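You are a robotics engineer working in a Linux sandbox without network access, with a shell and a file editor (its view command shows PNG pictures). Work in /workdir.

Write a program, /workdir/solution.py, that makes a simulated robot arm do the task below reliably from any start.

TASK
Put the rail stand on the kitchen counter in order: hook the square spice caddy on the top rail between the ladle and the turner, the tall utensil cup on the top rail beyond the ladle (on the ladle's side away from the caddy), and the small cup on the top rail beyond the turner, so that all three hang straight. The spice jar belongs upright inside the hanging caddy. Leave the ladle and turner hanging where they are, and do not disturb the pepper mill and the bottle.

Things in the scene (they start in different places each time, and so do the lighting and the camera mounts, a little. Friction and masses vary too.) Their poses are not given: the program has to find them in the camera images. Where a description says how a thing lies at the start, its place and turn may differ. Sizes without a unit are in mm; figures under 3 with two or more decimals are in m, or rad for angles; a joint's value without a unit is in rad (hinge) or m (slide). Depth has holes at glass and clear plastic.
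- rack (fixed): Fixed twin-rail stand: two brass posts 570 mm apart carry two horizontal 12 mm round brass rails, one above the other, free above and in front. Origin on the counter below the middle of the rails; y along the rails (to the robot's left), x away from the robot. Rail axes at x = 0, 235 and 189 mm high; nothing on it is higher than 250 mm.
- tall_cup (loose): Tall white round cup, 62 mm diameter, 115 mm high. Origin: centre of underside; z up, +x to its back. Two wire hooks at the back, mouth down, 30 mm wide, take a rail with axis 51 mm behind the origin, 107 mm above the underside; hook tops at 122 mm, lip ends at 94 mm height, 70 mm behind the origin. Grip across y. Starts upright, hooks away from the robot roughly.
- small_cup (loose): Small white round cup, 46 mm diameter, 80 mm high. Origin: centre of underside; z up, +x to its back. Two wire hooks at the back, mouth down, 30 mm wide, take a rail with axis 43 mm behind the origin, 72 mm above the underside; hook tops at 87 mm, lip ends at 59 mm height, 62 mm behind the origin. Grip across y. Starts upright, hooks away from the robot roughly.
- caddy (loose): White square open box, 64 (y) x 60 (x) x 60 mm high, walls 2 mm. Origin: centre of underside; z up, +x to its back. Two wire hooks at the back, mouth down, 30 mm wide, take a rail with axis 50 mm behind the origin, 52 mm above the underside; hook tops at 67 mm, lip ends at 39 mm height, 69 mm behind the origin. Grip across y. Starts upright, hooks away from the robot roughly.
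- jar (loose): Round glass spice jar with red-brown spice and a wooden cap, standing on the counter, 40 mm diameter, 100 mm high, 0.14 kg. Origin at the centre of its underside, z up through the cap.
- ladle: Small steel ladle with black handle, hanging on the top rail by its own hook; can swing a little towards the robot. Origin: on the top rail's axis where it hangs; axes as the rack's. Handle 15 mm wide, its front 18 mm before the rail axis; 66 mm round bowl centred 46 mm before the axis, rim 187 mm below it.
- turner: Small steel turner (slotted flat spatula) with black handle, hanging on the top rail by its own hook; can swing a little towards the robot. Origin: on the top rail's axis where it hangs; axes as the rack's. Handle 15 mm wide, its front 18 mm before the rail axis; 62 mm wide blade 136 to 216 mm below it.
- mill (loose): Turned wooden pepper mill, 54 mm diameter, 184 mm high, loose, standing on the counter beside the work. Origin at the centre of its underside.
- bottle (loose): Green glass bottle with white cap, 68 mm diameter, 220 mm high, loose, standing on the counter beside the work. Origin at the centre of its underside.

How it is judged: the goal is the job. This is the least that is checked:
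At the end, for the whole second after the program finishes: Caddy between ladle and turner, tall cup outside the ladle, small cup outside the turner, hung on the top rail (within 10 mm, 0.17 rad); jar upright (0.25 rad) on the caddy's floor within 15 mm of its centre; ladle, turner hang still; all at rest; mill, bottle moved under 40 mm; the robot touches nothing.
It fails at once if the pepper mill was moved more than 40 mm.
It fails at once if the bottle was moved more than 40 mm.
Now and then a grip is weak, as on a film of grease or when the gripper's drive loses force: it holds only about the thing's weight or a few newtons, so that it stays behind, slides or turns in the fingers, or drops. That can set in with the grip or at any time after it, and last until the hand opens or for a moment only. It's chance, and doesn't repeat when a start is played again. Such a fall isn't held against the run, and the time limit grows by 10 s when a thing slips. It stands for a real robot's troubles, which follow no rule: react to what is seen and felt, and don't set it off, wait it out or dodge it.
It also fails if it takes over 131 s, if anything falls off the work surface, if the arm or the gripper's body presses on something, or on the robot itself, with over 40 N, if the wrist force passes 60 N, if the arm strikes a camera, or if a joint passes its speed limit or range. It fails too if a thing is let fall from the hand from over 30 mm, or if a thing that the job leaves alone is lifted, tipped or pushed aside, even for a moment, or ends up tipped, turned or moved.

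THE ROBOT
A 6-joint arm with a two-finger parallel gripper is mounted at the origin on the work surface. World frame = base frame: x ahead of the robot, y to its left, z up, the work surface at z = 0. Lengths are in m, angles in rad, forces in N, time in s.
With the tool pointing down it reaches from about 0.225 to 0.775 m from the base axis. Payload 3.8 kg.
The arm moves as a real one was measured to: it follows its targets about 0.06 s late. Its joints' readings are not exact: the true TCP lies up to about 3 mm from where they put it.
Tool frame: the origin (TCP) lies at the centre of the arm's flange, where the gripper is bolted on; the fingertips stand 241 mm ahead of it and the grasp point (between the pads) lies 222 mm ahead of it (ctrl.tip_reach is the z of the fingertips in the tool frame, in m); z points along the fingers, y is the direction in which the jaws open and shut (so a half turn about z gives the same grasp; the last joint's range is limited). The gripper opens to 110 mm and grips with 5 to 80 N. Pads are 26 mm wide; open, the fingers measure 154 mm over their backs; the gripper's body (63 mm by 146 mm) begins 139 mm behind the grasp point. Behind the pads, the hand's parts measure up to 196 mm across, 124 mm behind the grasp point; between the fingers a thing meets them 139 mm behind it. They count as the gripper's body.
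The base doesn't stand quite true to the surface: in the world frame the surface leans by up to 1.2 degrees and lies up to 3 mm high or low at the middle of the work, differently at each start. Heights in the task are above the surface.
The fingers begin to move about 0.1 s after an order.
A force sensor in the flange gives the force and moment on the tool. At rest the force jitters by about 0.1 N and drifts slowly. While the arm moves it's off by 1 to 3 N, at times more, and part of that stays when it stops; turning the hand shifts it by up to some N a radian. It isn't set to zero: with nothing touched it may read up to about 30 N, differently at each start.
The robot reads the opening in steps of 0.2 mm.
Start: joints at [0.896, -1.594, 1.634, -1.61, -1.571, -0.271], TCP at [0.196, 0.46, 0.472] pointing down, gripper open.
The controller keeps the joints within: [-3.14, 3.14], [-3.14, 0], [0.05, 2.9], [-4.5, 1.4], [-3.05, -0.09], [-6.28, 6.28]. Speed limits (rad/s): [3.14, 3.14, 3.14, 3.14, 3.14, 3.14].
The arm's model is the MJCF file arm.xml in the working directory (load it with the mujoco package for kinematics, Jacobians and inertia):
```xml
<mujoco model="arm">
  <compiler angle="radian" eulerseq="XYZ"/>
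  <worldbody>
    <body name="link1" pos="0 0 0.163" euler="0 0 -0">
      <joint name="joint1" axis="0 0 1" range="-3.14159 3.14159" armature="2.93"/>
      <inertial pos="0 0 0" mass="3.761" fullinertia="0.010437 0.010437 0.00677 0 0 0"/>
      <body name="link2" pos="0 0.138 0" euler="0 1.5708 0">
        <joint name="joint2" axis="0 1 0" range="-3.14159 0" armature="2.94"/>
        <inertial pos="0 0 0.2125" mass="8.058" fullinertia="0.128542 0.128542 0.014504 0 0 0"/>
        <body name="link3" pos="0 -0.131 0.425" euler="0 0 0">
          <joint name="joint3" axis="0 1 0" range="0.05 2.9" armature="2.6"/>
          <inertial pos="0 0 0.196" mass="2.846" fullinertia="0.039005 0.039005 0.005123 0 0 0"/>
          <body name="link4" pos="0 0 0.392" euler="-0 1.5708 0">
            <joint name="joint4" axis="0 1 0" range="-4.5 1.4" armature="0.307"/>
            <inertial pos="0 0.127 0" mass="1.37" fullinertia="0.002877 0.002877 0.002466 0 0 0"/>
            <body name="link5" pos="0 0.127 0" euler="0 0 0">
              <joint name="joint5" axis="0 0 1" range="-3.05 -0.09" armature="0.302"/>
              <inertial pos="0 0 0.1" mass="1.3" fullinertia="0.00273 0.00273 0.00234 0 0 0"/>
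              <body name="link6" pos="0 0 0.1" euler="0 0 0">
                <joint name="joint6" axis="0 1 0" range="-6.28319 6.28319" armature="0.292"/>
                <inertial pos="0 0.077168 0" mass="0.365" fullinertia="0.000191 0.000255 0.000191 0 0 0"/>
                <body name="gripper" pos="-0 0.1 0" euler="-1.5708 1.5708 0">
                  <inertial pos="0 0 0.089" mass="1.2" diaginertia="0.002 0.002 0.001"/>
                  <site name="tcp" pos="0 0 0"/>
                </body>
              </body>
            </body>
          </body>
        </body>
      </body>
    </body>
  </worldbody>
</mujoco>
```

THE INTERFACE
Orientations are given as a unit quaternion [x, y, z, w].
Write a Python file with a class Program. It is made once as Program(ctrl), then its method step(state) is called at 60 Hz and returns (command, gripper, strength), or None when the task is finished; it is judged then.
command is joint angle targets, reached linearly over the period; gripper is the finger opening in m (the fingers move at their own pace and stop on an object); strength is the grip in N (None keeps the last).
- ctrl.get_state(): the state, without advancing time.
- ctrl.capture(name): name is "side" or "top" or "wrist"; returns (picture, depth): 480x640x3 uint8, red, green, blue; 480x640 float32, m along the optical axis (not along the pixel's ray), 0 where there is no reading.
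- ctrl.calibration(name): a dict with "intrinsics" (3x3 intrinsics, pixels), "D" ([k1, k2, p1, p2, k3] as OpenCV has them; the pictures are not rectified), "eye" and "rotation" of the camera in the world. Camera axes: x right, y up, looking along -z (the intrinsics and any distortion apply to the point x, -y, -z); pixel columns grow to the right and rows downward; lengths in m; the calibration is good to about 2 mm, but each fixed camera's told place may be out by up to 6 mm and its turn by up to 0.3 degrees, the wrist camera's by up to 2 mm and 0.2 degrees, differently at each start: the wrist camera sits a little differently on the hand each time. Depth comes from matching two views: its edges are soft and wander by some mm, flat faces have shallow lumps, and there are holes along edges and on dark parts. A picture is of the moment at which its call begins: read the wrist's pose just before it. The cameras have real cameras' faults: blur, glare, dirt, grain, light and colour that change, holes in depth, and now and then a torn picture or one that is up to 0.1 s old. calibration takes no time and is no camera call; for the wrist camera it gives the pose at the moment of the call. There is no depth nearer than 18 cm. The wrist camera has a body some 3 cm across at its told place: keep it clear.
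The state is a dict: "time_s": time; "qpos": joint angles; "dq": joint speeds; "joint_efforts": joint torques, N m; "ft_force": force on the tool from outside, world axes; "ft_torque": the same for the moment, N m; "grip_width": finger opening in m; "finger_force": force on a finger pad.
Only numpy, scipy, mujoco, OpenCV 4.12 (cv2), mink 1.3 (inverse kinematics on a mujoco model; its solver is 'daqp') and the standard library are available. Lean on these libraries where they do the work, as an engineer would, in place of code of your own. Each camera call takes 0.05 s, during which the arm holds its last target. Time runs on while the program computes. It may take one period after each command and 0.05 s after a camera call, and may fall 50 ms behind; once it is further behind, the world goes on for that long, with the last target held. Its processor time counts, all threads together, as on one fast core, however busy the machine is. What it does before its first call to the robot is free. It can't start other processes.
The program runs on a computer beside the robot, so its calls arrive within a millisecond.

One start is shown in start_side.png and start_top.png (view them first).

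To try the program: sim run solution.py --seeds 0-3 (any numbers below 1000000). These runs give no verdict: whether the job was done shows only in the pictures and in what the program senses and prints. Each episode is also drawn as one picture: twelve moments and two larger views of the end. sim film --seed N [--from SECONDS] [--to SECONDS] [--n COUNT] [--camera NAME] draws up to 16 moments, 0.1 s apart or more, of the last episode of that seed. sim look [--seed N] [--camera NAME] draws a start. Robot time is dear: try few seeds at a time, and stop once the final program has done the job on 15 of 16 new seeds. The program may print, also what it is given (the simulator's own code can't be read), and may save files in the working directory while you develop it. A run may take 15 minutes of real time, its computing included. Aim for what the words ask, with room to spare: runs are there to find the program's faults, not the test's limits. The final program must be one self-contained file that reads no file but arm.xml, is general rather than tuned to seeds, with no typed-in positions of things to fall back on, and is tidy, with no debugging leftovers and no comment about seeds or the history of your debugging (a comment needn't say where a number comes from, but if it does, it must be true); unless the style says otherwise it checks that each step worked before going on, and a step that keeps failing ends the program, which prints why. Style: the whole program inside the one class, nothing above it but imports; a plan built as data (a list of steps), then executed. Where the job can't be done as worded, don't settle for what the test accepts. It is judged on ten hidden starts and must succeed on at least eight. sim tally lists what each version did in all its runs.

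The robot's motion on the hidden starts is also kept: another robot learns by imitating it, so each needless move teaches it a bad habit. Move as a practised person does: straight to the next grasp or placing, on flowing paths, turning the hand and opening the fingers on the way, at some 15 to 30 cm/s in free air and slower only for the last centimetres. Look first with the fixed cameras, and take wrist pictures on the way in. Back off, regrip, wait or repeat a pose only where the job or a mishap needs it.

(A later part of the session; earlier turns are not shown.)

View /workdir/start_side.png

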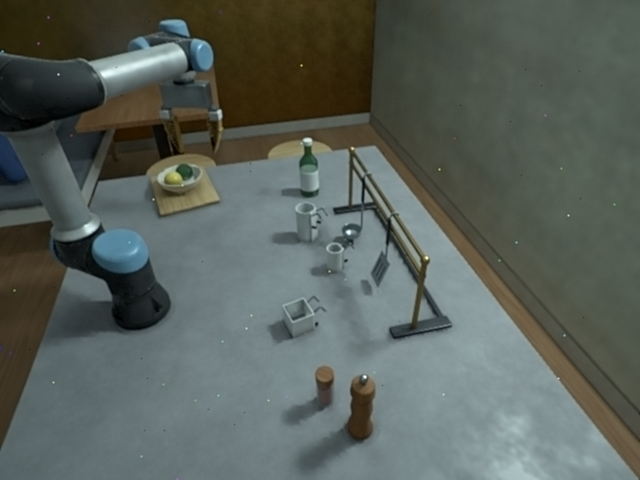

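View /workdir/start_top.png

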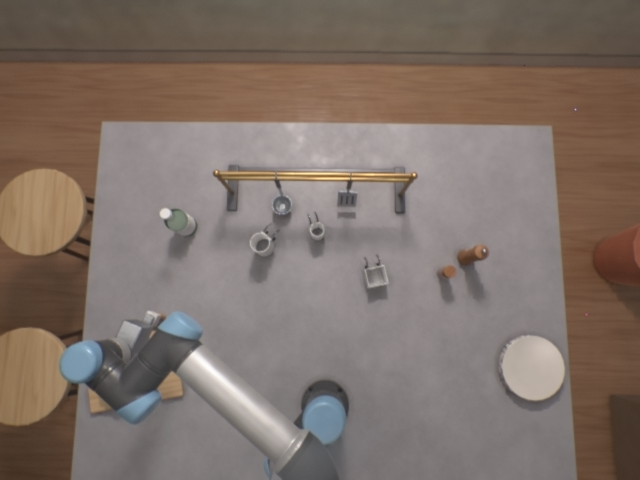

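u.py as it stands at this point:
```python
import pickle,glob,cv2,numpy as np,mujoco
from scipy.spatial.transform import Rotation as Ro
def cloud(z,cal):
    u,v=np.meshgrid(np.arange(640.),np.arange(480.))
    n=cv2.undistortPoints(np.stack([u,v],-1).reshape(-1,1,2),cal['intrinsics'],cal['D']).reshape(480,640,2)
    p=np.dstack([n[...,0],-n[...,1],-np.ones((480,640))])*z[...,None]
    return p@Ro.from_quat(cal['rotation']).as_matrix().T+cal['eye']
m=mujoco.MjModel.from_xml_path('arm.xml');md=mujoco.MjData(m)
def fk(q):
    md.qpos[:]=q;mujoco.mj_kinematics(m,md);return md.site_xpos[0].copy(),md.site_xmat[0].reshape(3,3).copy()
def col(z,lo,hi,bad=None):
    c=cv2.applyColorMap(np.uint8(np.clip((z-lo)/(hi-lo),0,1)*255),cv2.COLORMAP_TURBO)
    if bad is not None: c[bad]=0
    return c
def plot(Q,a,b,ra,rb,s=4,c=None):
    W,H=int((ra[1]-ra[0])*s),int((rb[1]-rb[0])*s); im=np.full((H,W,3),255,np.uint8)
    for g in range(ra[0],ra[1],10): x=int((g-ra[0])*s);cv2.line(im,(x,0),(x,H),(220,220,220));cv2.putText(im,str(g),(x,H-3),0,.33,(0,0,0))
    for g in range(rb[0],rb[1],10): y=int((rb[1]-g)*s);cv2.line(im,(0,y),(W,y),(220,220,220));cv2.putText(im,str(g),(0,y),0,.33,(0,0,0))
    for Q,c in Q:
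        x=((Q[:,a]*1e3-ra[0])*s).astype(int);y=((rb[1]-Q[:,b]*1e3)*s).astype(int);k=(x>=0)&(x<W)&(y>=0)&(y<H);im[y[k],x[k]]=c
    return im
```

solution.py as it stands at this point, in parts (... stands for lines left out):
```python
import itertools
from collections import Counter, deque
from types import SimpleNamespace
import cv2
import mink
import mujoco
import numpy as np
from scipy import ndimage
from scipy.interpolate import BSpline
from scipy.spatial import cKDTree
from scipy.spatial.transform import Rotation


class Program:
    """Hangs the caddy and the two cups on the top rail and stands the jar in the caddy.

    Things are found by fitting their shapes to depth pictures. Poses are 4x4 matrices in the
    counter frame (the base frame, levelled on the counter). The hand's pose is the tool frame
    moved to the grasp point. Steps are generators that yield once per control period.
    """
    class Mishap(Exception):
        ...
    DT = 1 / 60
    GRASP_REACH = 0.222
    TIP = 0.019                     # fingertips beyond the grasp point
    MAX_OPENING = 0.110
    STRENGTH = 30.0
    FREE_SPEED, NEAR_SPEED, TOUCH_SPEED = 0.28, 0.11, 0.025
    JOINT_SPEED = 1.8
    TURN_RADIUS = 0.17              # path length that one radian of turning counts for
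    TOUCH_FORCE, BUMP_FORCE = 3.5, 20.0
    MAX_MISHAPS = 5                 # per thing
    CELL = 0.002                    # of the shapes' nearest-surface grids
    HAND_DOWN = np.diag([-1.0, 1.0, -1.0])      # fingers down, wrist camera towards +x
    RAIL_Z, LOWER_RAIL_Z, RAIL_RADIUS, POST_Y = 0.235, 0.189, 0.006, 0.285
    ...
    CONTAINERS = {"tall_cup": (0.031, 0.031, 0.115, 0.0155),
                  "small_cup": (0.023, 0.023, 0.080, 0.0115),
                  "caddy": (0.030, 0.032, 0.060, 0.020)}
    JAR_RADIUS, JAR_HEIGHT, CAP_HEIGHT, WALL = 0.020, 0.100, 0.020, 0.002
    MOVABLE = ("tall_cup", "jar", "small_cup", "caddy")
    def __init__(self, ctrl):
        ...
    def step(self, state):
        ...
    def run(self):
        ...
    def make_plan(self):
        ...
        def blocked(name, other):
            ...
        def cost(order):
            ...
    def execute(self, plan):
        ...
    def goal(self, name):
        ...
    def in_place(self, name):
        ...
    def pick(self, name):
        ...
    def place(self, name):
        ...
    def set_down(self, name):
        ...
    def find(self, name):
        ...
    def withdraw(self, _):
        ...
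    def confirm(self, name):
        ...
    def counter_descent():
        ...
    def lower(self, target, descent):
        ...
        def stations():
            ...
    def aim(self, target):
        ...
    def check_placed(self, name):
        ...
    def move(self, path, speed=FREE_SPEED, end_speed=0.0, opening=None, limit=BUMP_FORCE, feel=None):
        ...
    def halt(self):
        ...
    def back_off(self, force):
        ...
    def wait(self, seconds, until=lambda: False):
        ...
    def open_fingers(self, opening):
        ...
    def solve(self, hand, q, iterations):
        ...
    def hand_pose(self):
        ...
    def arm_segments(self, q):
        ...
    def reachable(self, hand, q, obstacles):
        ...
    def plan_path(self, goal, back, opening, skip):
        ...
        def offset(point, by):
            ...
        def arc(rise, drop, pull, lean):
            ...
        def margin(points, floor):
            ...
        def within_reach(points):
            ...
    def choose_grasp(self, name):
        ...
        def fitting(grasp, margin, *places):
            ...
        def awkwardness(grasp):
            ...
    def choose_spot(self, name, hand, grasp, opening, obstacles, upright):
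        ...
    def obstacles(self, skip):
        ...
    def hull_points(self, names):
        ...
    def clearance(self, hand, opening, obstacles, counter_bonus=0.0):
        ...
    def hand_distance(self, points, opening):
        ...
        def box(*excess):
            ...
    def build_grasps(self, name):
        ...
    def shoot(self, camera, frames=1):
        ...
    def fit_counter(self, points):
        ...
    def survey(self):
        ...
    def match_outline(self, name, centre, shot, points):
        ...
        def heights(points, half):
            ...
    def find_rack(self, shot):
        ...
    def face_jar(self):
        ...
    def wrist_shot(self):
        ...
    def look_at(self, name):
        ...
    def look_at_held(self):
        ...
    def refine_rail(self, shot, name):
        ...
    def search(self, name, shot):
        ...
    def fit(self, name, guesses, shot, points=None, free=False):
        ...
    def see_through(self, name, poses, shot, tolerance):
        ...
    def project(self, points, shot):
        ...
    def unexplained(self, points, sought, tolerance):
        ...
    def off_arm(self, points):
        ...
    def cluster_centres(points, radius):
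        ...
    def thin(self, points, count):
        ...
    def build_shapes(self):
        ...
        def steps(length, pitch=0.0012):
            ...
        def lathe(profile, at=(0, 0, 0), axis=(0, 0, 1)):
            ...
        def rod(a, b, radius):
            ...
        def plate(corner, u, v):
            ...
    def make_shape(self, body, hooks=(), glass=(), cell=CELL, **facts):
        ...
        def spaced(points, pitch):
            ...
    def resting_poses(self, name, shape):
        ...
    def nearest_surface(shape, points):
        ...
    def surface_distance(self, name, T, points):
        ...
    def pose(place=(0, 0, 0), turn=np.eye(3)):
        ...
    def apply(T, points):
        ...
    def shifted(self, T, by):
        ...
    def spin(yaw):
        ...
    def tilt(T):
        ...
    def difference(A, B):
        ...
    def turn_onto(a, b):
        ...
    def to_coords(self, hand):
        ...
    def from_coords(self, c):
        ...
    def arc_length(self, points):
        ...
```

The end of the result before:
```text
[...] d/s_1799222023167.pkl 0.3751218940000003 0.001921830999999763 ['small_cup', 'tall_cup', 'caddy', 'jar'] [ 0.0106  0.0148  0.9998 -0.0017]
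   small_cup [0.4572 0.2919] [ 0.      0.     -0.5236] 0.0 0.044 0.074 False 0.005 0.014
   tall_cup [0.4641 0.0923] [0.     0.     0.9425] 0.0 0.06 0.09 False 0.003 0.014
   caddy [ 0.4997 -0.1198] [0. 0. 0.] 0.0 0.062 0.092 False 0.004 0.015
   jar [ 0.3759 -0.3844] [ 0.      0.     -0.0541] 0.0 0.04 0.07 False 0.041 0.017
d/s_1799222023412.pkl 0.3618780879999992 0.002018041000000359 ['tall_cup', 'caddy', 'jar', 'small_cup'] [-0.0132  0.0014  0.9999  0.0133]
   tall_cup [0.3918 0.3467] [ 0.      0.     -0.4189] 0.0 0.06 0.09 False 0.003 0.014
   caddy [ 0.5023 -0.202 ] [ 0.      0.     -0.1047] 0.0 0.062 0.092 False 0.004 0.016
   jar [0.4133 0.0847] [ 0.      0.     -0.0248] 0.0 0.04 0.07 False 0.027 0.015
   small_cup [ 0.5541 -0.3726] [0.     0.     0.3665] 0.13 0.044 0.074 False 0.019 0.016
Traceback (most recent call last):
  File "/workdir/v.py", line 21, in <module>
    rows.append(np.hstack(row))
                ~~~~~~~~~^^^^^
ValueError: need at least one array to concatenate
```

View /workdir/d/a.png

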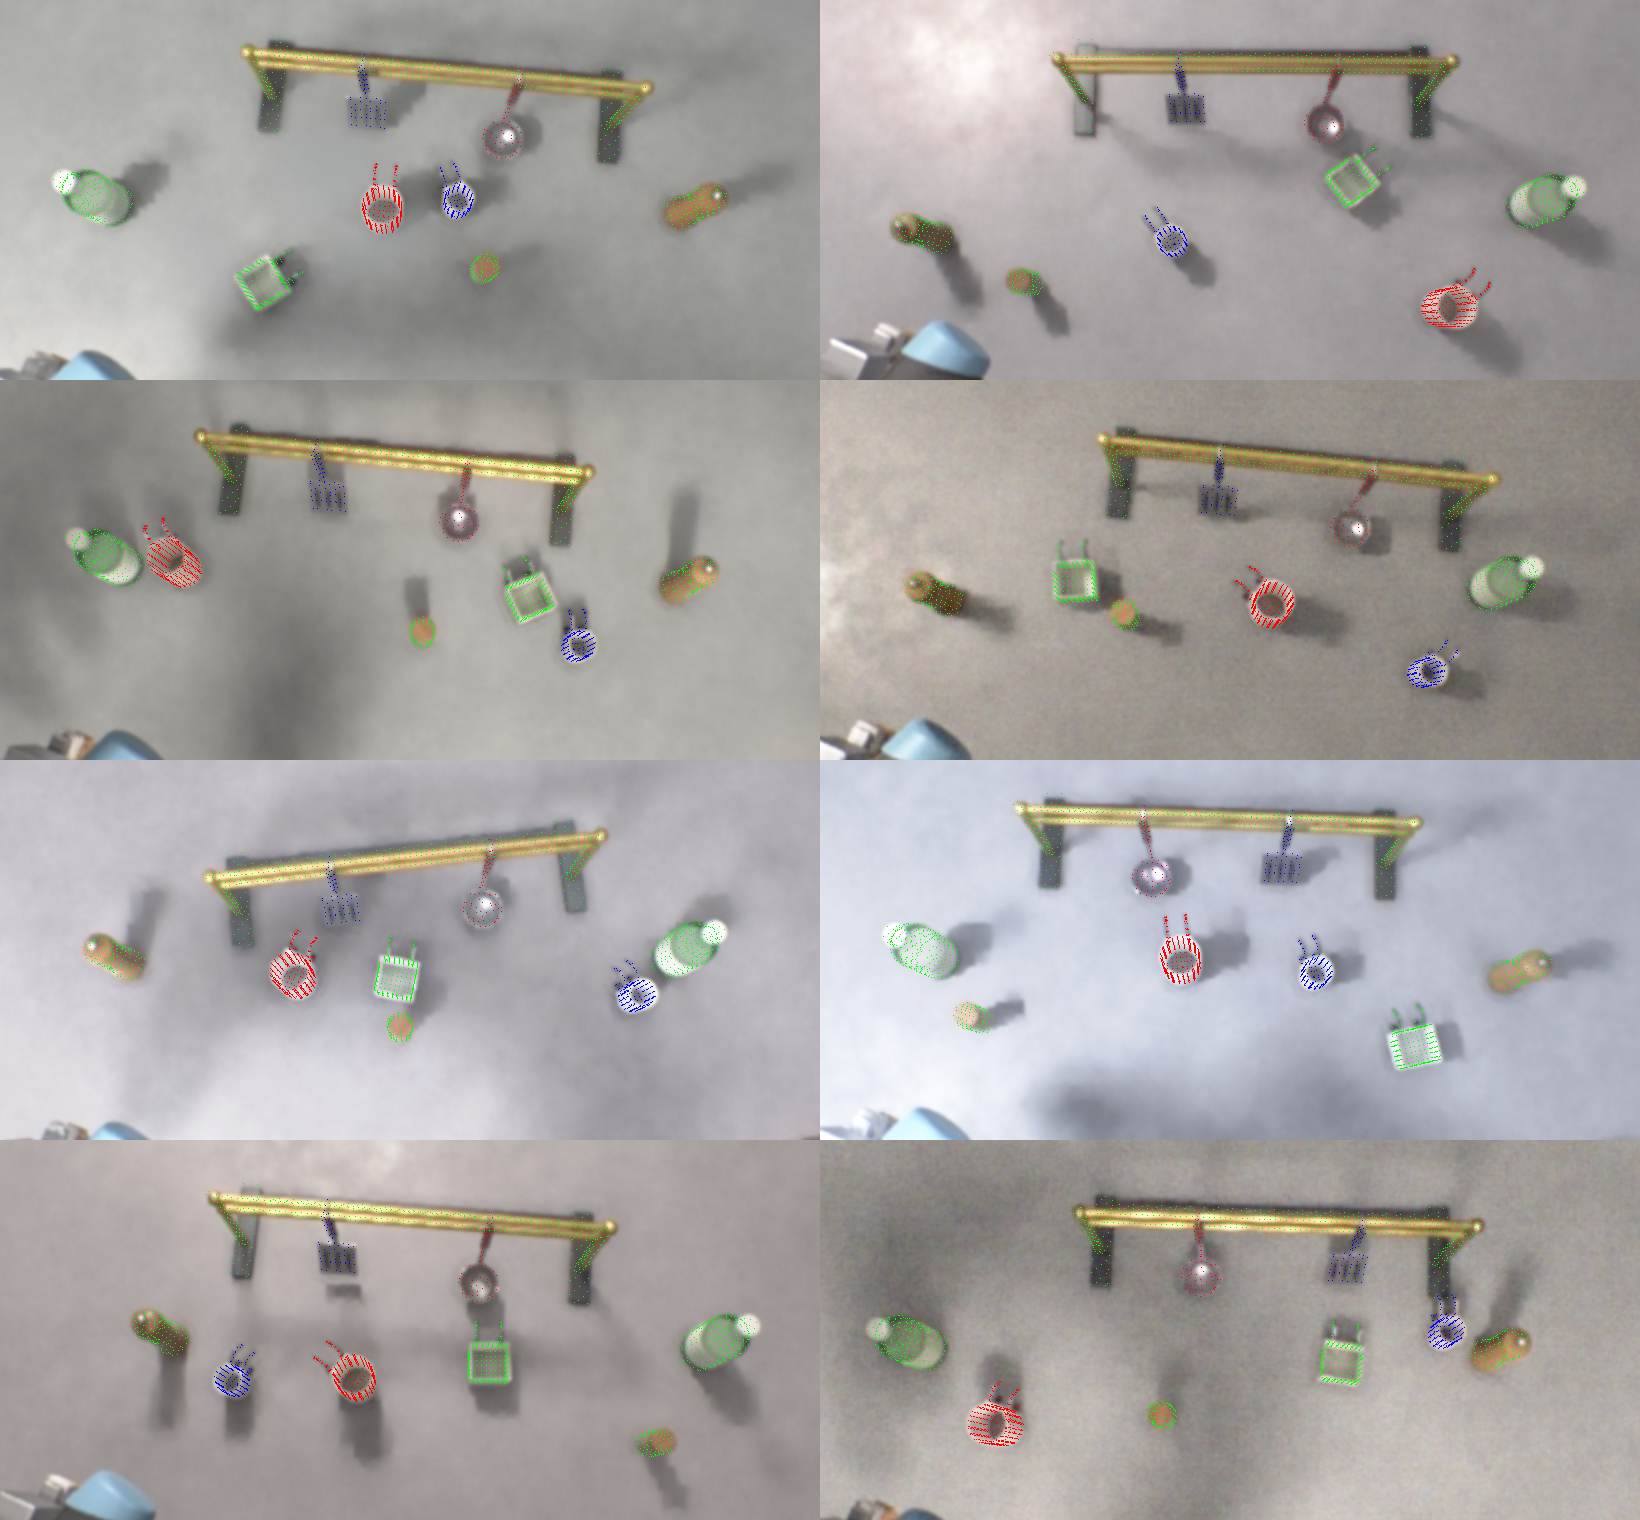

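```bash
cd /workdir; cat > mk.sh <<'E'
#!/bin/bash
# solution + logging (+ optional extra) -> dev.py
sed 's/^class Program:/class Base:/' solution.py > dev.py; cat wrap.py $1 >> dev.py
E
chmod +x mk.sh; cat > wrap.py <<'E'

import pickle, time, os
np.set_printoptions(precision=1, suppress=True, linewidth=160)
class Program(Base):
    def __init__(s, ctrl):
        super().__init__(ctrl); s.log=[]; s.shots=[]; s.id='%d_%d'%(time.time()%100000,os.getpid()); print('id',s.id); s.last=0
    def P(s,*a): print('%5.2f'%s.state['time_s'],*a)
    def step(s, st):
        if st['time_s']-s.last>0.075 and s.last: print('   gap %.2f at %.2f'%(st['time_s']-s.last,s.last))
        s.last=st['time_s']
        try: r=super().step(st)
        except Exception:
            import traceback; print(traceback.format_exc()); r=None
        s.log.append((st,r,s.held and s.held.name))
        if r is None or st['time_s']>128: pickle.dump((s.log,s.shots,s.counter),open('/workdir/d/r_%s.pkl'%s.id,'wb')); return None
        return r
    def shoot(s,cam,frames=1):
        r=super().shoot(cam,frames); s.shots.append((s.state,r,{k:v.copy() for k,v in s.poses.items()},s.held and s.held.pose)); return r
    def choose_grasp(s,n):
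        r=super().choose_grasp(n); s.P('GRASP',n,'plain %.2f slant %.2f w %.3f open %.3f'%(r[0].plainness,r[0].slant,r[0].width,r[1]),'at',s.poses[n][:3,3]*1e3,'tilt %.2f'%s.tilt(s.poses[n]),'' if r[2] is None else ('spot',r[2][:3,3]*1e3,round(s.tilt(r[2]),2))); return r
    def fit(s,n,g,shot,*a,**k):
        r=super().fit(n,g,shot,*a,**k)
        if s.log and len(g)<30:
            D=np.linalg.inv(g[0])@r.pose
            s.P(' fit',n,len(g),shot.camera[0],'d',D[:3,3]*1e3,np.degrees(Rotation.from_matrix(D[:3,:3]).as_rotvec()),'sc %d sh %.2f th %.2f'%(r.score,getattr(r,'share',0),getattr(r,'through',0)),'lift %.1f'%(shot.lift*1e3),'' if r.good else 'BAD')
        return r
    def refine_rail(s,shot,n):
        a=s.goal(n); super().refine_rail(shot,n); D=np.linalg.inv(a)@s.goal(n); s.P(' rail dx %.1f dyaw %.2f'%(D[0,3]*1e3,np.degrees(D[1,0])))
    def halt(s):
        if s.held: s.P(' halt gap',(s.hand_pose()[:3,3]-s.aim(s.goal(s.held.name) if s.held.spot is None else s.held.spot)[:3,3])*1e3,'F',s.forces[-1]-s.forces[0])
        super().halt()
    def check_placed(s,n):
        yield from super().check_placed(n)
        o=np.linalg.inv(s.goal(n))@s.poses[n]; seat=getattr(s.shapes[n],'seat',np.zeros(3))
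        s.P('PLACED',n,(s.apply(o,seat)-seat)*1e3,np.degrees(Rotation.from_matrix(o[:3,:3]).as_rotvec()))
    def confirm(s,n):
        s.P('confirm',n,[round(float(s.see_through(n,s.poses[n][None],sh,.03)[0]),2) for sh in s.last_shots]); yield from super().confirm(n)
E
./mk.sh; sim run dev.py --seeds 0
```

```text
seed 0: ran (27.43 s, 0.47 s of it while the program computed)
  peaks (forces smoothed over 0.04 s; joint_speed as a share of its limit): {'wrist_N': 8.6, 'joint_speed': 0.44}
  printed:
    id 22736_4995
     0.20 GRASP caddy plain 0.00 slant 0.00 w 0.062 open 0.092 at [404.8 215.9   0. ] tilt 0.00 
    2.7 s, pick caddy: bumped into something (20 N)
     3.21  fit caddy 2 w d [-268.9  248.5 -183.7] [  0.3  -0.7 -53. ] sc 947 sh 0.80 th 0.00 lift -0.9 
     3.21  fit caddy 1 w d [ 0.3  0.8 -0.8] [ 1.1 -0.5  0.2] sc 966 sh 0.81 th 0.00 lift -0.9 
     3.21  fit caddy 1 w d [3.7 0.1 0.4] [-0.1 -2.6 -0.9] sc 24 sh 0.52 th 0.49 lift -0.9 BAD
     3.21  fit caddy 1 w d [-0.5  0.   6.2] [ 0.1 -0.6  0.3] sc 78 sh 0.53 th 0.40 lift -0.9 BAD
     3.21  fit caddy 1 w d [ 1.3  3.  36.8] [ 0.4 -4.2 -0.4] sc 366 sh 0.69 th 0.17 lift -0.9 BAD
     3.21 GRASP caddy plain 0.00 slant 0.00 w 0.062 open 0.092 at [399.5 216.2  -0.7] tilt 0.01 
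       gap 0.18 at 3.21
     3.82  fit caddy 5 w d [-1.3 -0.9  0. ] [0.1 0.2 0.3] sc 846 sh 0.79 th 0.00 lift 5.8 
     6.93  fit caddy 1 w d [1.4 0.3 3.5] [-0.1  0.  -0.3] sc 1646 sh 0.86 th 0.01 lift -3.8 
     6.93  rail dx -6.9 dyaw -1.00
     7.88  halt gap [-1.2  0.1  4.5] F [ 4.7 -1.2  5. ]
     8.13  fit caddy 2 w d [ 2.2  0.  -4. ] [ 0.1 -1.3  0.1] sc 1618 sh 0.88 th 0.00 lift -2.0 
     8.13 PLACED caddy [-0.2 -0.   1.7] [ 0.1 -1.4  0.1]
     8.13 GRASP tall_cup plain 0.00 slant 0.00 w 0.060 open 0.090 at [517.4  26.1   0. ] tilt 0.00 
     9.20  fit tall_cup 5 w d [-6.2 -2.4  0. ] [0.  0.  1.6] sc 1030 sh 0.80 th 0.00 lift -1.4 
    12.17  fit tall_cup 1 w d [ 1.3 -0.4  1.2] [-0.2 -0.4 -2.1] sc 1479 sh 0.86 th 0.00 lift -0.7 
    12.17  rail dx 3.4 dyaw 0.06
    13.05  halt gap [-1.1  0.2  5.8] F [ 5.1 -0.7  4.6]
    13.30  fit tall_cup 2 w d [ 3.6  1.6 -4.8] [ 0.7 -0.4  0.8] sc 1147 sh 0.85 th 0.00 lift -0.2 
    13.30 PLACED tall_cup [1.8 1.1 1.4] [ 0.7 -0.5  0.8]
    13.30 GRASP jar plain 0.00 slant 0.00 w 0.040 open 0.070 at [ 415.5 -136.4    0. ] tilt 0.00 
    14.80  fit jar 1 w d [ 1.  -0.2  0. ] [  0.    0.  -10.1] sc 419 sh 0.91 th 0.06 lift 0.8 
    17.57  fit jar 1 w d [ 0.1 -0.4  0.2] [ 0.  -0.2 -9.8] sc 1103 sh 0.94 th 0.00 lift -0.1 
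    17.57  fit caddy 1 w d [-4.2  0.2  0.1] [-0.3  0.2 -0.5] sc 451 sh 0.78 th 0.01 lift -0.1 
    19.10  halt gap [ 0.  -0.  -0.4] F [-2.   0.3 10.7]
    19.37  fit jar 2 w d [0.2 0.4 0.2] [ 0.7 -0.3  1.5] sc 650 sh 0.93 th 0.05 lift -0.4 
    19.37 PLACED jar [ 0.2  0.4 -0.1] [ 0.7 -0.3  1.5]
    19.37 GRASP small_cup plain 0.17 slant 0.17 w 0.044 open 0.074 at [526.9 -96.8   0. ] tilt 0.00 
    20.63  fit small_cup 5 w d [1.9 1.1 0. ] [0.  0.  0.4] sc 346 sh 0.69 th 0.02 lift 0.2 
    23.77  fit small_cup 1 w d [2.4 0.7 1.4] [ 0.5 -1.2  2.8] sc 1029 sh 0.75 th 0.05 lift -0.1 
    23.77  rail dx -7.2 dyaw 0.01
    24.60  halt gap [-1.2  0.1  7.2] F [6.  0.3 5.8]
    24.80  fit small_cup 1 w d [-0.3  0.2 -0. ] [ 0.   0.2 -0.7] sc 825 sh 0.81 th 0.07 lift -0.1 
    24.80  rail dx 0.3 dyaw 0.02
    25.10  fit small_cup 2 w d [ 5.  -0.4 -6. ] [ 0.4 -1.8  0.5] sc 866 sh 0.81 th 0.04 lift -0.0 
    25.10 PLACED small_cup [ 1.2 -1.   2.6] [ 0.4 -1.8 -0.3]
    26.08 confirm tall_cup [0.0, 0.0]
    26.08 confirm small_cup [0.02, 0.0]
    26.08 confirm caddy [0.05, 0.0]
    26.08 confirm jar [0.03, 0.0]
    Done at 26.1 s: the containers hang and the jar is in the caddy.
seed 0 drawn, picture: /workdir/pics/film_10_0.png
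1 run
```

View /workdir/pics/film_10_0.png

```bash
cd /workdir; cat > tr.py <<'E'
import pickle,sys,glob,numpy as np
from u import fk
np.set_printoptions(precision=1,suppress=True,linewidth=170)
log,shots,cf=pickle.load(open(glob.glob('d/r_%s*.pkl'%sys.argv[1])[0],'rb'))
a,b,k=float(sys.argv[2]),float(sys.argv[3]),int(sys.argv[4]);pp=None
for st,r,h in log[::k]:
    p,R=fk(st['qpos']);p=p+R[:,2]*.222
    if a<=st['time_s']<=b and pp is not None: print('%.2f'%st['time_s'],p*1e3,'v %.0f'%(np.linalg.norm(p-pp[0])/(st['time_s']-pp[1])*1e3),'F',st['ft_force'],'w %.1f ff %.1f'%(st['grip_width']*1e3,st['finger_force']),h)
    pp=p,st['time_s']
E
python tr.py 22736 0 9.5 4
```

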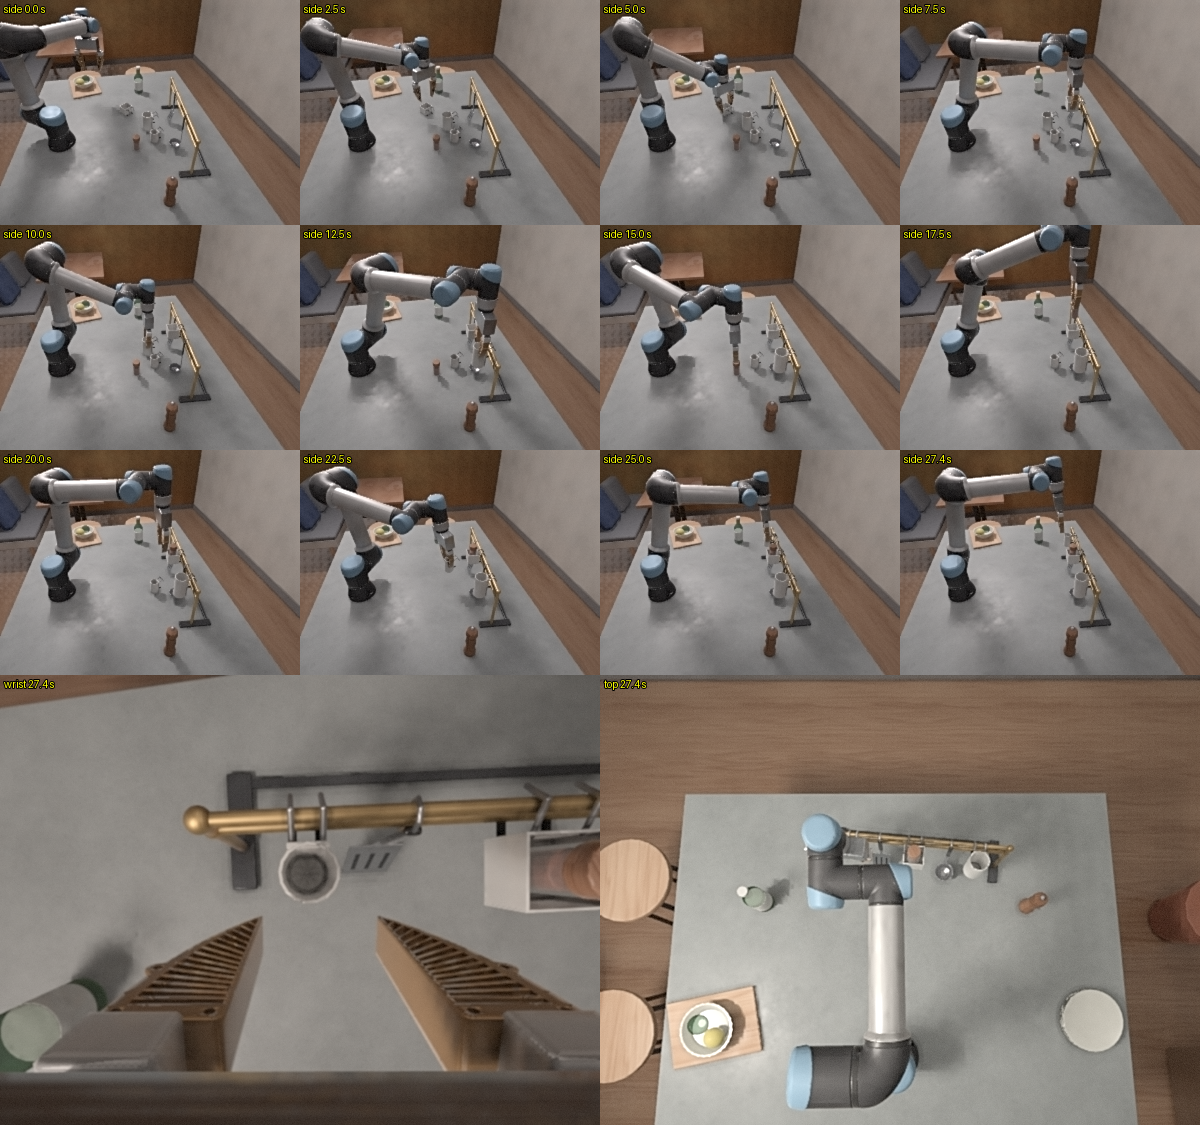

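```text
0.68 [196.4 459.8 250.4] v 0 F [ 2.4  4.4 -7.1] w 110.5 ff 0.0 None
0.74 [196.4 459.7 250.9] v 8 F [ 2.3  4.5 -8.4] w 110.2 ff 0.0 None
0.81 [196.3 459.6 253.7] v 41 F [ 2.  4. -9.] w 110.0 ff 0.0 None
0.88 [196.3 459.6 260.8] v 106 F [ 2.   4.6 -9.7] w 110.0 ff 0.0 None
0.94 [196.6 459.5 272.9] v 181 F [ 1.2  4.  -8.7] w 110.0 ff 0.0 None
1.01 [199.  457.2 286.1] v 204 F [ 1.5  6.5 -5.6] w 110.0 ff 0.0 None
1.07 [205.5 450.  292.9] v 178 F [ 1.4  6.8 -4. ] w 110.0 ff 0.0 None
1.14 [215.  438.7 291.5] v 223 F [ 4.1  4.9 -5.9] w 108.4 ff 0.0 None
1.21 [225.3 426.3 286.3] v 255 F [ 6.   4.5 -7.4] w 96.6 ff 0.0 None
1.27 [235.7 414.  280.4] v 258 F [ 5.4  2.9 -6.9] w 93.2 ff 0.0 None
1.34 [246.1 401.7 274.1] v 258 F [ 6.5  2.7 -8.5] w 92.2 ff 0.0 None
1.41 [256.4 389.5 267.5] v 260 F [ 7.7  2.7 -7.7] w 92.0 ff 0.0 None
1.48 [266.8 377.3 260.8] v 260 F [ 8.3  1.  -7. ] w 92.0 ff 0.0 None
1.54 [277.1 365.1 253.9] v 261 F [ 8.8  0.6 -7.4] w 92.0 ff 0.0 None
1.61 [287.5 352.9 246.8] v 262 F [ 9.7  0.  -6.4] w 92.0 ff 0.0 None
1.68 [297.9 340.7 239.6] v 263 F [ 9.7 -3.  -7.1] w 92.0 ff 0.0 None
1.74 [308.2 328.6 232.4] v 263 F [10.9 -2.9 -7. ] w 92.0 ff 0.0 None
1.81 [318.6 316.4 225. ] v 265 F [10.2 -3.8 -7.9] w 92.0 ff 0.0 None
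1.88 [328.9 304.2 217.4] v 265 F [10.9 -5.8 -7.1] w 92.0 ff 0.0 None
1.94 [339.3 292.  209.7] v 266 F [11.8 -6.7 -7.6] w 92.0 ff 0.0 None
2.01 [349.7 279.8 201.7] v 269 F [10.7 -8.4 -6.8] w 92.0 ff 0.0 None
2.08 [360.  267.7 193.5] v 270 F [ 9.9 -9.  -7.2] w 92.0 ff 0.0 None
2.14 [370.4 255.5 184.9] v 272 F [ 8.7 -9.  -6.8] w 92.0 ff 0.0 None
2.21 [380.7 243.4 175.6] v 276 F [  6.9 -11.1  -6.8] w 92.0 ff 0.0 None
2.27 [390.7 231.7 165.5] v 276 F [  9.4 -11.6  -6.3] w 92.0 ff 0.0 None
2.34 [399.1 221.8 154.1] v 259 F [  9.6 -13.2  -7. ] w 92.0 ff 0.0 None
2.41 [404.  216.  141.5] v 220 F [  9.3 -14.6  -7.5] w 92.0 ff 0.0 None
2.48 [403.3 214.4 137.5] v 65 F [  5.1 -11.9  -7.9] w 92.0 ff 0.0 None
2.54 [405.3 212.2 141.1] v 70 F [  6.6 -12.2  -6.3] w 92.0 ff 0.0 None
2.61 [406.8 207.5 141.4] v 74 F [  7.9 -13.9  -7.7] w 92.0 ff 0.0 None
2.67 [407.6 204.8 141.3] v 43 F [  7.7 -13.4  -7.7] w 92.0 ff 0.0 None
2.74 [407.7 204.5 141.3] v 5 F [  7.2 -13.   -7.8] w 92.0 ff 0.0 None
2.81 [407.7 204.5 141.3] v 1 F [  7.3 -12.7  -7.6] w 92.0 ff 0.0 None
2.88 [407.7 204.6 141.3] v 1 F [  7.3 -13.   -7.9] w 92.0 ff 0.0 None
2.94 [407.7 204.6 141.3] v 0 F [  7.6 -12.8  -7.6] w 92.0 ff 0.0 None
3.01 [407.7 204.6 141.3] v 0 F [  7.4 -12.9  -7.4] w 92.0 ff 0.0 None
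3.08 [407.7 204.6 141.3] v 0 F [  7.4 -13.   -7.8] w 92.0 ff 0.0 None
3.14 [407.7 204.6 141.3] v 0 F [  7.5 -12.9  -7.6] w 92.0 ff 0.0 None
3.21 [407.7 204.6 141.3] v 0 F [  7.3 -12.9  -7.9] w 92.0 ff 0.0 None
3.43 [407.7 204.6 141.3] v 0 F [  7.4 -12.9  -7.8] w 92.0 ff 0.0 None
3.50 [407.6 204.5 141.8] v 8 F [  7.4 -12.4  -8.4] w 92.0 ff 0.0 None
3.57 [407.4 204.6 144.6] v 41 F [  7.6 -14.   -9. ] w 92.0 ff 0.0 None
3.63 [406.3 205.8 150.4] v 91 F [  8.1 -14.5  -8.1] w 92.0 ff 0.0 None
3.70 [403.6 209.4 153.7] v 84 F [  7.7 -13.6  -4. ] w 92.0 ff 0.0 None
3.77 [400.5 213.3 147.8] v 116 F [  6.9 -12.9  -4.1] w 92.0 ff 0.0 None
3.88 [397.7 214.8 128.5] v 167 F [  7.  -13.4 -11.1] w 92.0 ff 0.0 None
3.95 [398.7 215.1 122.8] v 87 F [  8.  -12.7  -5.8] w 92.0 ff 0.0 None
4.02 [398.4 215.1 113.5] v 140 F [  7.1 -12.   -7.3] w 92.0 ff 0.0 None
4.08 [398.  215.3 104.9] v 128 F [  7.9 -13.8  -7.4] w 92.0 ff 0.0 None
4.15 [397.5 215.6  97.4] v 113 F [  7.4 -12.9  -7.3] w 92.0 ff 0.0 None
4.22 [397.3 215.8  90.2] v 108 F [  8.2 -13.5  -6.4] w 92.0 ff 0.0 None
4.28 [397.3 215.9  83. ] v 109 F [  7.5 -13.   -7.4] w 92.0 ff 0.0 None
4.35 [397.4 216.   75.7] v 110 F [  7.6 -13.8  -7.9] w 92.0 ff 0.0 None
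4.42 [397.5 216.1  68.4] v 110 F [  7.1 -12.4  -7. ] w 92.0 ff 0.0 None
4.48 [397.5 216.1  61. ] v 110 F [  7.3 -12.3  -7.2] w 92.0 ff 0.0 None
4.55 [397.6 216.2  53.8] v 108 F [  8.1 -12.3  -7.8] w 92.0 ff 0.0 None
4.62 [397.5 216.3  47.3] v 98 F [  7.1 -13.3  -7.9] w 92.0 ff 0.0 None
4.68 [397.4 216.3  42.7] v 69 F [  7.1 -13.7  -7.6] w 92.0 ff 0.0 None
4.75 [397.5 216.3  40.8] v 29 F [  7.5 -13.6  -7.5] w 92.0 ff 0.0 None
4.82 [397.5 216.3  40.4] v 6 F [  7.5 -13.1  -7.5] w 83.0 ff 0.0 None
4.88 [397.7 216.4  40.5] v 2 F [  6.5 -14.2  -6.8] w 62.6 ff 30.2 None
4.95 [397.7 216.3  40.5] v 0 F [  7.9 -12.7  -8.1] w 62.6 ff 30.0 caddy
5.02 [397.5 216.3  40.6] v 2 F [  7.3 -13.   -9.9] w 62.6 ff 30.0 caddy
5.08 [397.3 216.2  41.9] v 20 F [  7.5 -13.  -10.9] w 62.6 ff 30.0 caddy
5.15 [397.2 216.1  46.6] v 70 F [  6.  -13.3 -12.2] w 62.6 ff 30.0 caddy
5.22 [397.2 216.   56.2] v 144 F [  8.2 -13.7 -11.3] w 62.6 ff 30.0 caddy
5.28 [398.1 215.2  70.5] v 215 F [  7.1 -12.3 -11. ] w 62.6 ff 30.0 caddy
5.35 [401.6 211.5  86.4] v 251 F [  6.3 -10.9  -7.8] w 62.6 ff 30.0 caddy
5.42 [408.8 203.4 100.5] v 267 F [  6.1 -10.8 -10. ] w 62.6 ff 30.0 caddy
5.48 [418.1 192.5 112.4] v 279 F [  7.4 -12.9  -9.3] w 62.6 ff 30.0 caddy
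5.55 [427.9 180.9 123.2] v 280 F [  8.1 -11.1  -7.8] w 62.6 ff 30.0 caddy
5.62 [438.  169.  133.5] v 280 F [  7.7 -11.1  -9.1] w 62.6 ff 30.0 caddy
5.68 [448.1 157.1 143.7] v 280 F [  9.2 -10.8  -8.6] w 62.6 ff 30.0 caddy
5.75 [458.4 145.2 153.8] v 280 F [  9.2 -11.6  -9.1] w 62.6 ff 30.0 caddy
5.82 [468.6 133.1 163.7] v 280 F [  9.3 -11.3  -9. ] w 62.6 ff 30.0 caddy
5.88 [479.  121.  173.4] v 280 F [  9.4 -11.5  -8.2] w 62.6 ff 30.0 caddy
5.95 [489.3 108.9 183.1] v 280 F [10.8 -9.8 -8.8] w 62.6 ff 30.0 caddy
6.02 [499.7  96.8 192.8] v 280 F [ 9.3 -9.1 -8.9] w 62.6 ff 30.0 caddy
6.08 [510.2  84.6 202.3] v 280 F [  9.8  -8.1 -10.1] w 62.6 ff 30.0 caddy
6.15 [520.6  72.4 211.8] v 280 F [ 9.7 -8.2 -8.9] w 62.6 ff 30.0 caddy
6.22 [531.1  60.1 221.2] v 280 F [  9.7 -10.1  -9. ] w 62.6 ff 30.0 caddy
6.28 [541.6  47.8 230.6] v 280 F [ 8.6 -8.2 -9.4] w 62.6 ff 30.0 caddy
6.35 [552.2  35.5 239.9] v 280 F [ 9.7 -7.8 -8.6] w 62.6 ff 30.0 caddy
6.42 [562.8  23.1 249. ] v 280 F [  8.7  -6.6 -10.3] w 62.6 ff 30.0 caddy
6.48 [573.4  10.7 258. ] v 280 F [ 9.3 -7.2 -9.5] w 62.6 ff 30.0 caddy
6.55 [584.2  -1.8 266.7] v 280 F [ 8.9 -7.2 -9.8] w 62.6 ff 30.0 caddy
6.62 [595.  -14.4 275.3] v 280 F [10.  -5.  -9.2] w 62.6 ff 30.0 caddy
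6.68 [606.  -27.2 283.3] v 280 F [12.2 -5.6 -8.6] w 62.6 ff 30.0 caddy
6.75 [616.9 -40.  290.1] v 272 F [11.  -5.6 -7.8] w 62.6 ff 30.0 caddy
6.82 [626.6 -51.3 293. ] v 228 F [12.3 -6.8 -6.7] w 62.6 ff 30.0 caddy
6.88 [632.5 -58.3 288.8] v 151 F [13.  -6.6 -5.9] w 62.6 ff 30.0 caddy
7.00 [633.5 -59.9 274.2] v 126 F [ 10.   -4.  -13.1] w 62.6 ff 30.0 caddy
7.07 [633.8 -59.8 270.6] v 54 F [10.5 -4.4 -7.9] w 62.6 ff 30.0 caddy
7.13 [633.4 -59.5 265.7] v 75 F [10.3 -4.1 -9.3] w 62.6 ff 30.0 caddy
7.20 [632.7 -59.3 261.8] v 59 F [10.8 -3.9 -9.2] w 62.6 ff 30.0 caddy
7.27 [631.9 -59.  257.8] v 62 F [10.2 -3.9 -8.8] w 62.6 ff 30.0 caddy
7.33 [630.9 -58.7 253.3] v 69 F [10.5 -4.7 -9.4] w 62.6 ff 30.0 caddy
7.40 [630.2 -58.4 248.5] v 73 F [10.2 -4.5 -8.2] w 62.6 ff 30.0 caddy
7.47 [630.5 -58.3 242.9] v 83 F [10.3 -4.1 -8.8] w 62.6 ff 30.0 caddy
7.53 [631.5 -58.3 236.7] v 95 F [10.9 -4.  -9.6] w 62.6 ff 30.0 caddy
7.60 [632.5 -58.4 231.3] v 82 F [ 11.   -4.4 -10.4] w 62.6 ff 30.0 caddy
7.67 [633.1 -58.4 228. ] v 51 F [ 10.6  -4.2 -10.3] w 62.6 ff 30.0 caddy
7.73 [633.3 -58.4 226.1] v 29 F [10.6 -3.9 -9.4] w 62.6 ff 30.0 caddy
7.80 [633.7 -58.5 224.6] v 22 F [13.  -4.2 -7.3] w 62.6 ff 30.0 caddy
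7.87 [634.1 -58.5 223.3] v 21 F [15.  -4.9 -5. ] w 62.6 ff 30.0 caddy
7.93 [634.5 -58.5 222.6] v 13 F [15.5 -4.5 -6.7] w 62.6 ff 30.0 None
8.00 [634.5 -58.6 223.1] v 8 F [13.4 -4.7 -7. ] w 64.3 ff 1.4 None
8.07 [634.2 -58.5 223. ] v 5 F [10.6 -4.3 -7.1] w 81.3 ff 0.0 None
8.13 [634.2 -58.5 223. ] v 1 F [11.  -4.4 -7.5] w 89.5 ff 0.0 None
8.25 [634.2 -58.5 223. ] v 0 F [10.9 -4.5 -6.9] w 91.8 ff 0.0 None
8.32 [633.7 -58.6 223.4] v 9 F [11.2 -4.4 -7.4] w 92.0 ff 0.0 None
8.38 [631.9 -58.5 225.4] v 42 F [11.  -4.4 -8.2] w 92.0 ff 0.0 None
8.45 [627.3 -58.4 230.9] v 106 F [11.3 -4.3 -8.6] w 92.0 ff 0.0 None
8.52 [619.7 -58.4 240.4] v 183 F [10.8 -4.4 -8.8] w 92.0 ff 0.0 None
8.58 [609.5 -58.1 253.1] v 244 F [11.6 -5.1 -8.3] w 92.0 ff 0.0 None
8.65 [597.2 -55.5 264.4] v 253 F [11.2 -8.3 -5.8] w 92.0 ff 0.0 None
8.72 [583.9 -48.3 268.7] v 236 F [11.  -6.7 -3.2] w 91.3 ff 0.0 None
8.78 [570.8 -37.2 264.8] v 264 F [11.8 -5.  -5.7] w 90.3 ff 0.0 None
8.85 [559.1 -24.9 256.6] v 283 F [ 9.6 -4.2 -7.6] w 90.1 ff 0.0 None
8.92 [548.5 -12.7 246.8] v 283 F [ 9.9 -4.6 -6.1] w 90.1 ff 0.0 None
8.98 [538.7  -1.  236. ] v 281 F [ 9.9 -4.7 -5.7] w 90.1 ff 0.0 None
9.05 [529.8   9.7 224. ] v 275 F [ 9.1 -4.7 -6.4] w 90.1 ff 0.0 None
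9.12 [522.9  18.1 210.6] v 259 F [ 9.  -3.8 -6.1] w 90.1 ff 0.0 None
9.18 [519.1  22.6 196.6] v 228 F [ 9.6 -4.  -7.1] w 90.1 ff 0.0 None
9.30 [517.6  24.  181.3] v 132 F [10.7 -4.7 -4.3] w 90.1 ff 0.0 None
9.37 [517.8  23.8 173.7] v 114 F [11.  -4.4 -7.7] w 90.1 ff 0.0 None
9.43 [516.3  23.6 165.9] v 119 F [10.8 -3.9 -7. ] w 90.1 ff 0.0 None
9.50 [514.3  23.1 159.3] v 104 F [10.2 -4.1 -7.2] w 90.1 ff 0.0 None
```

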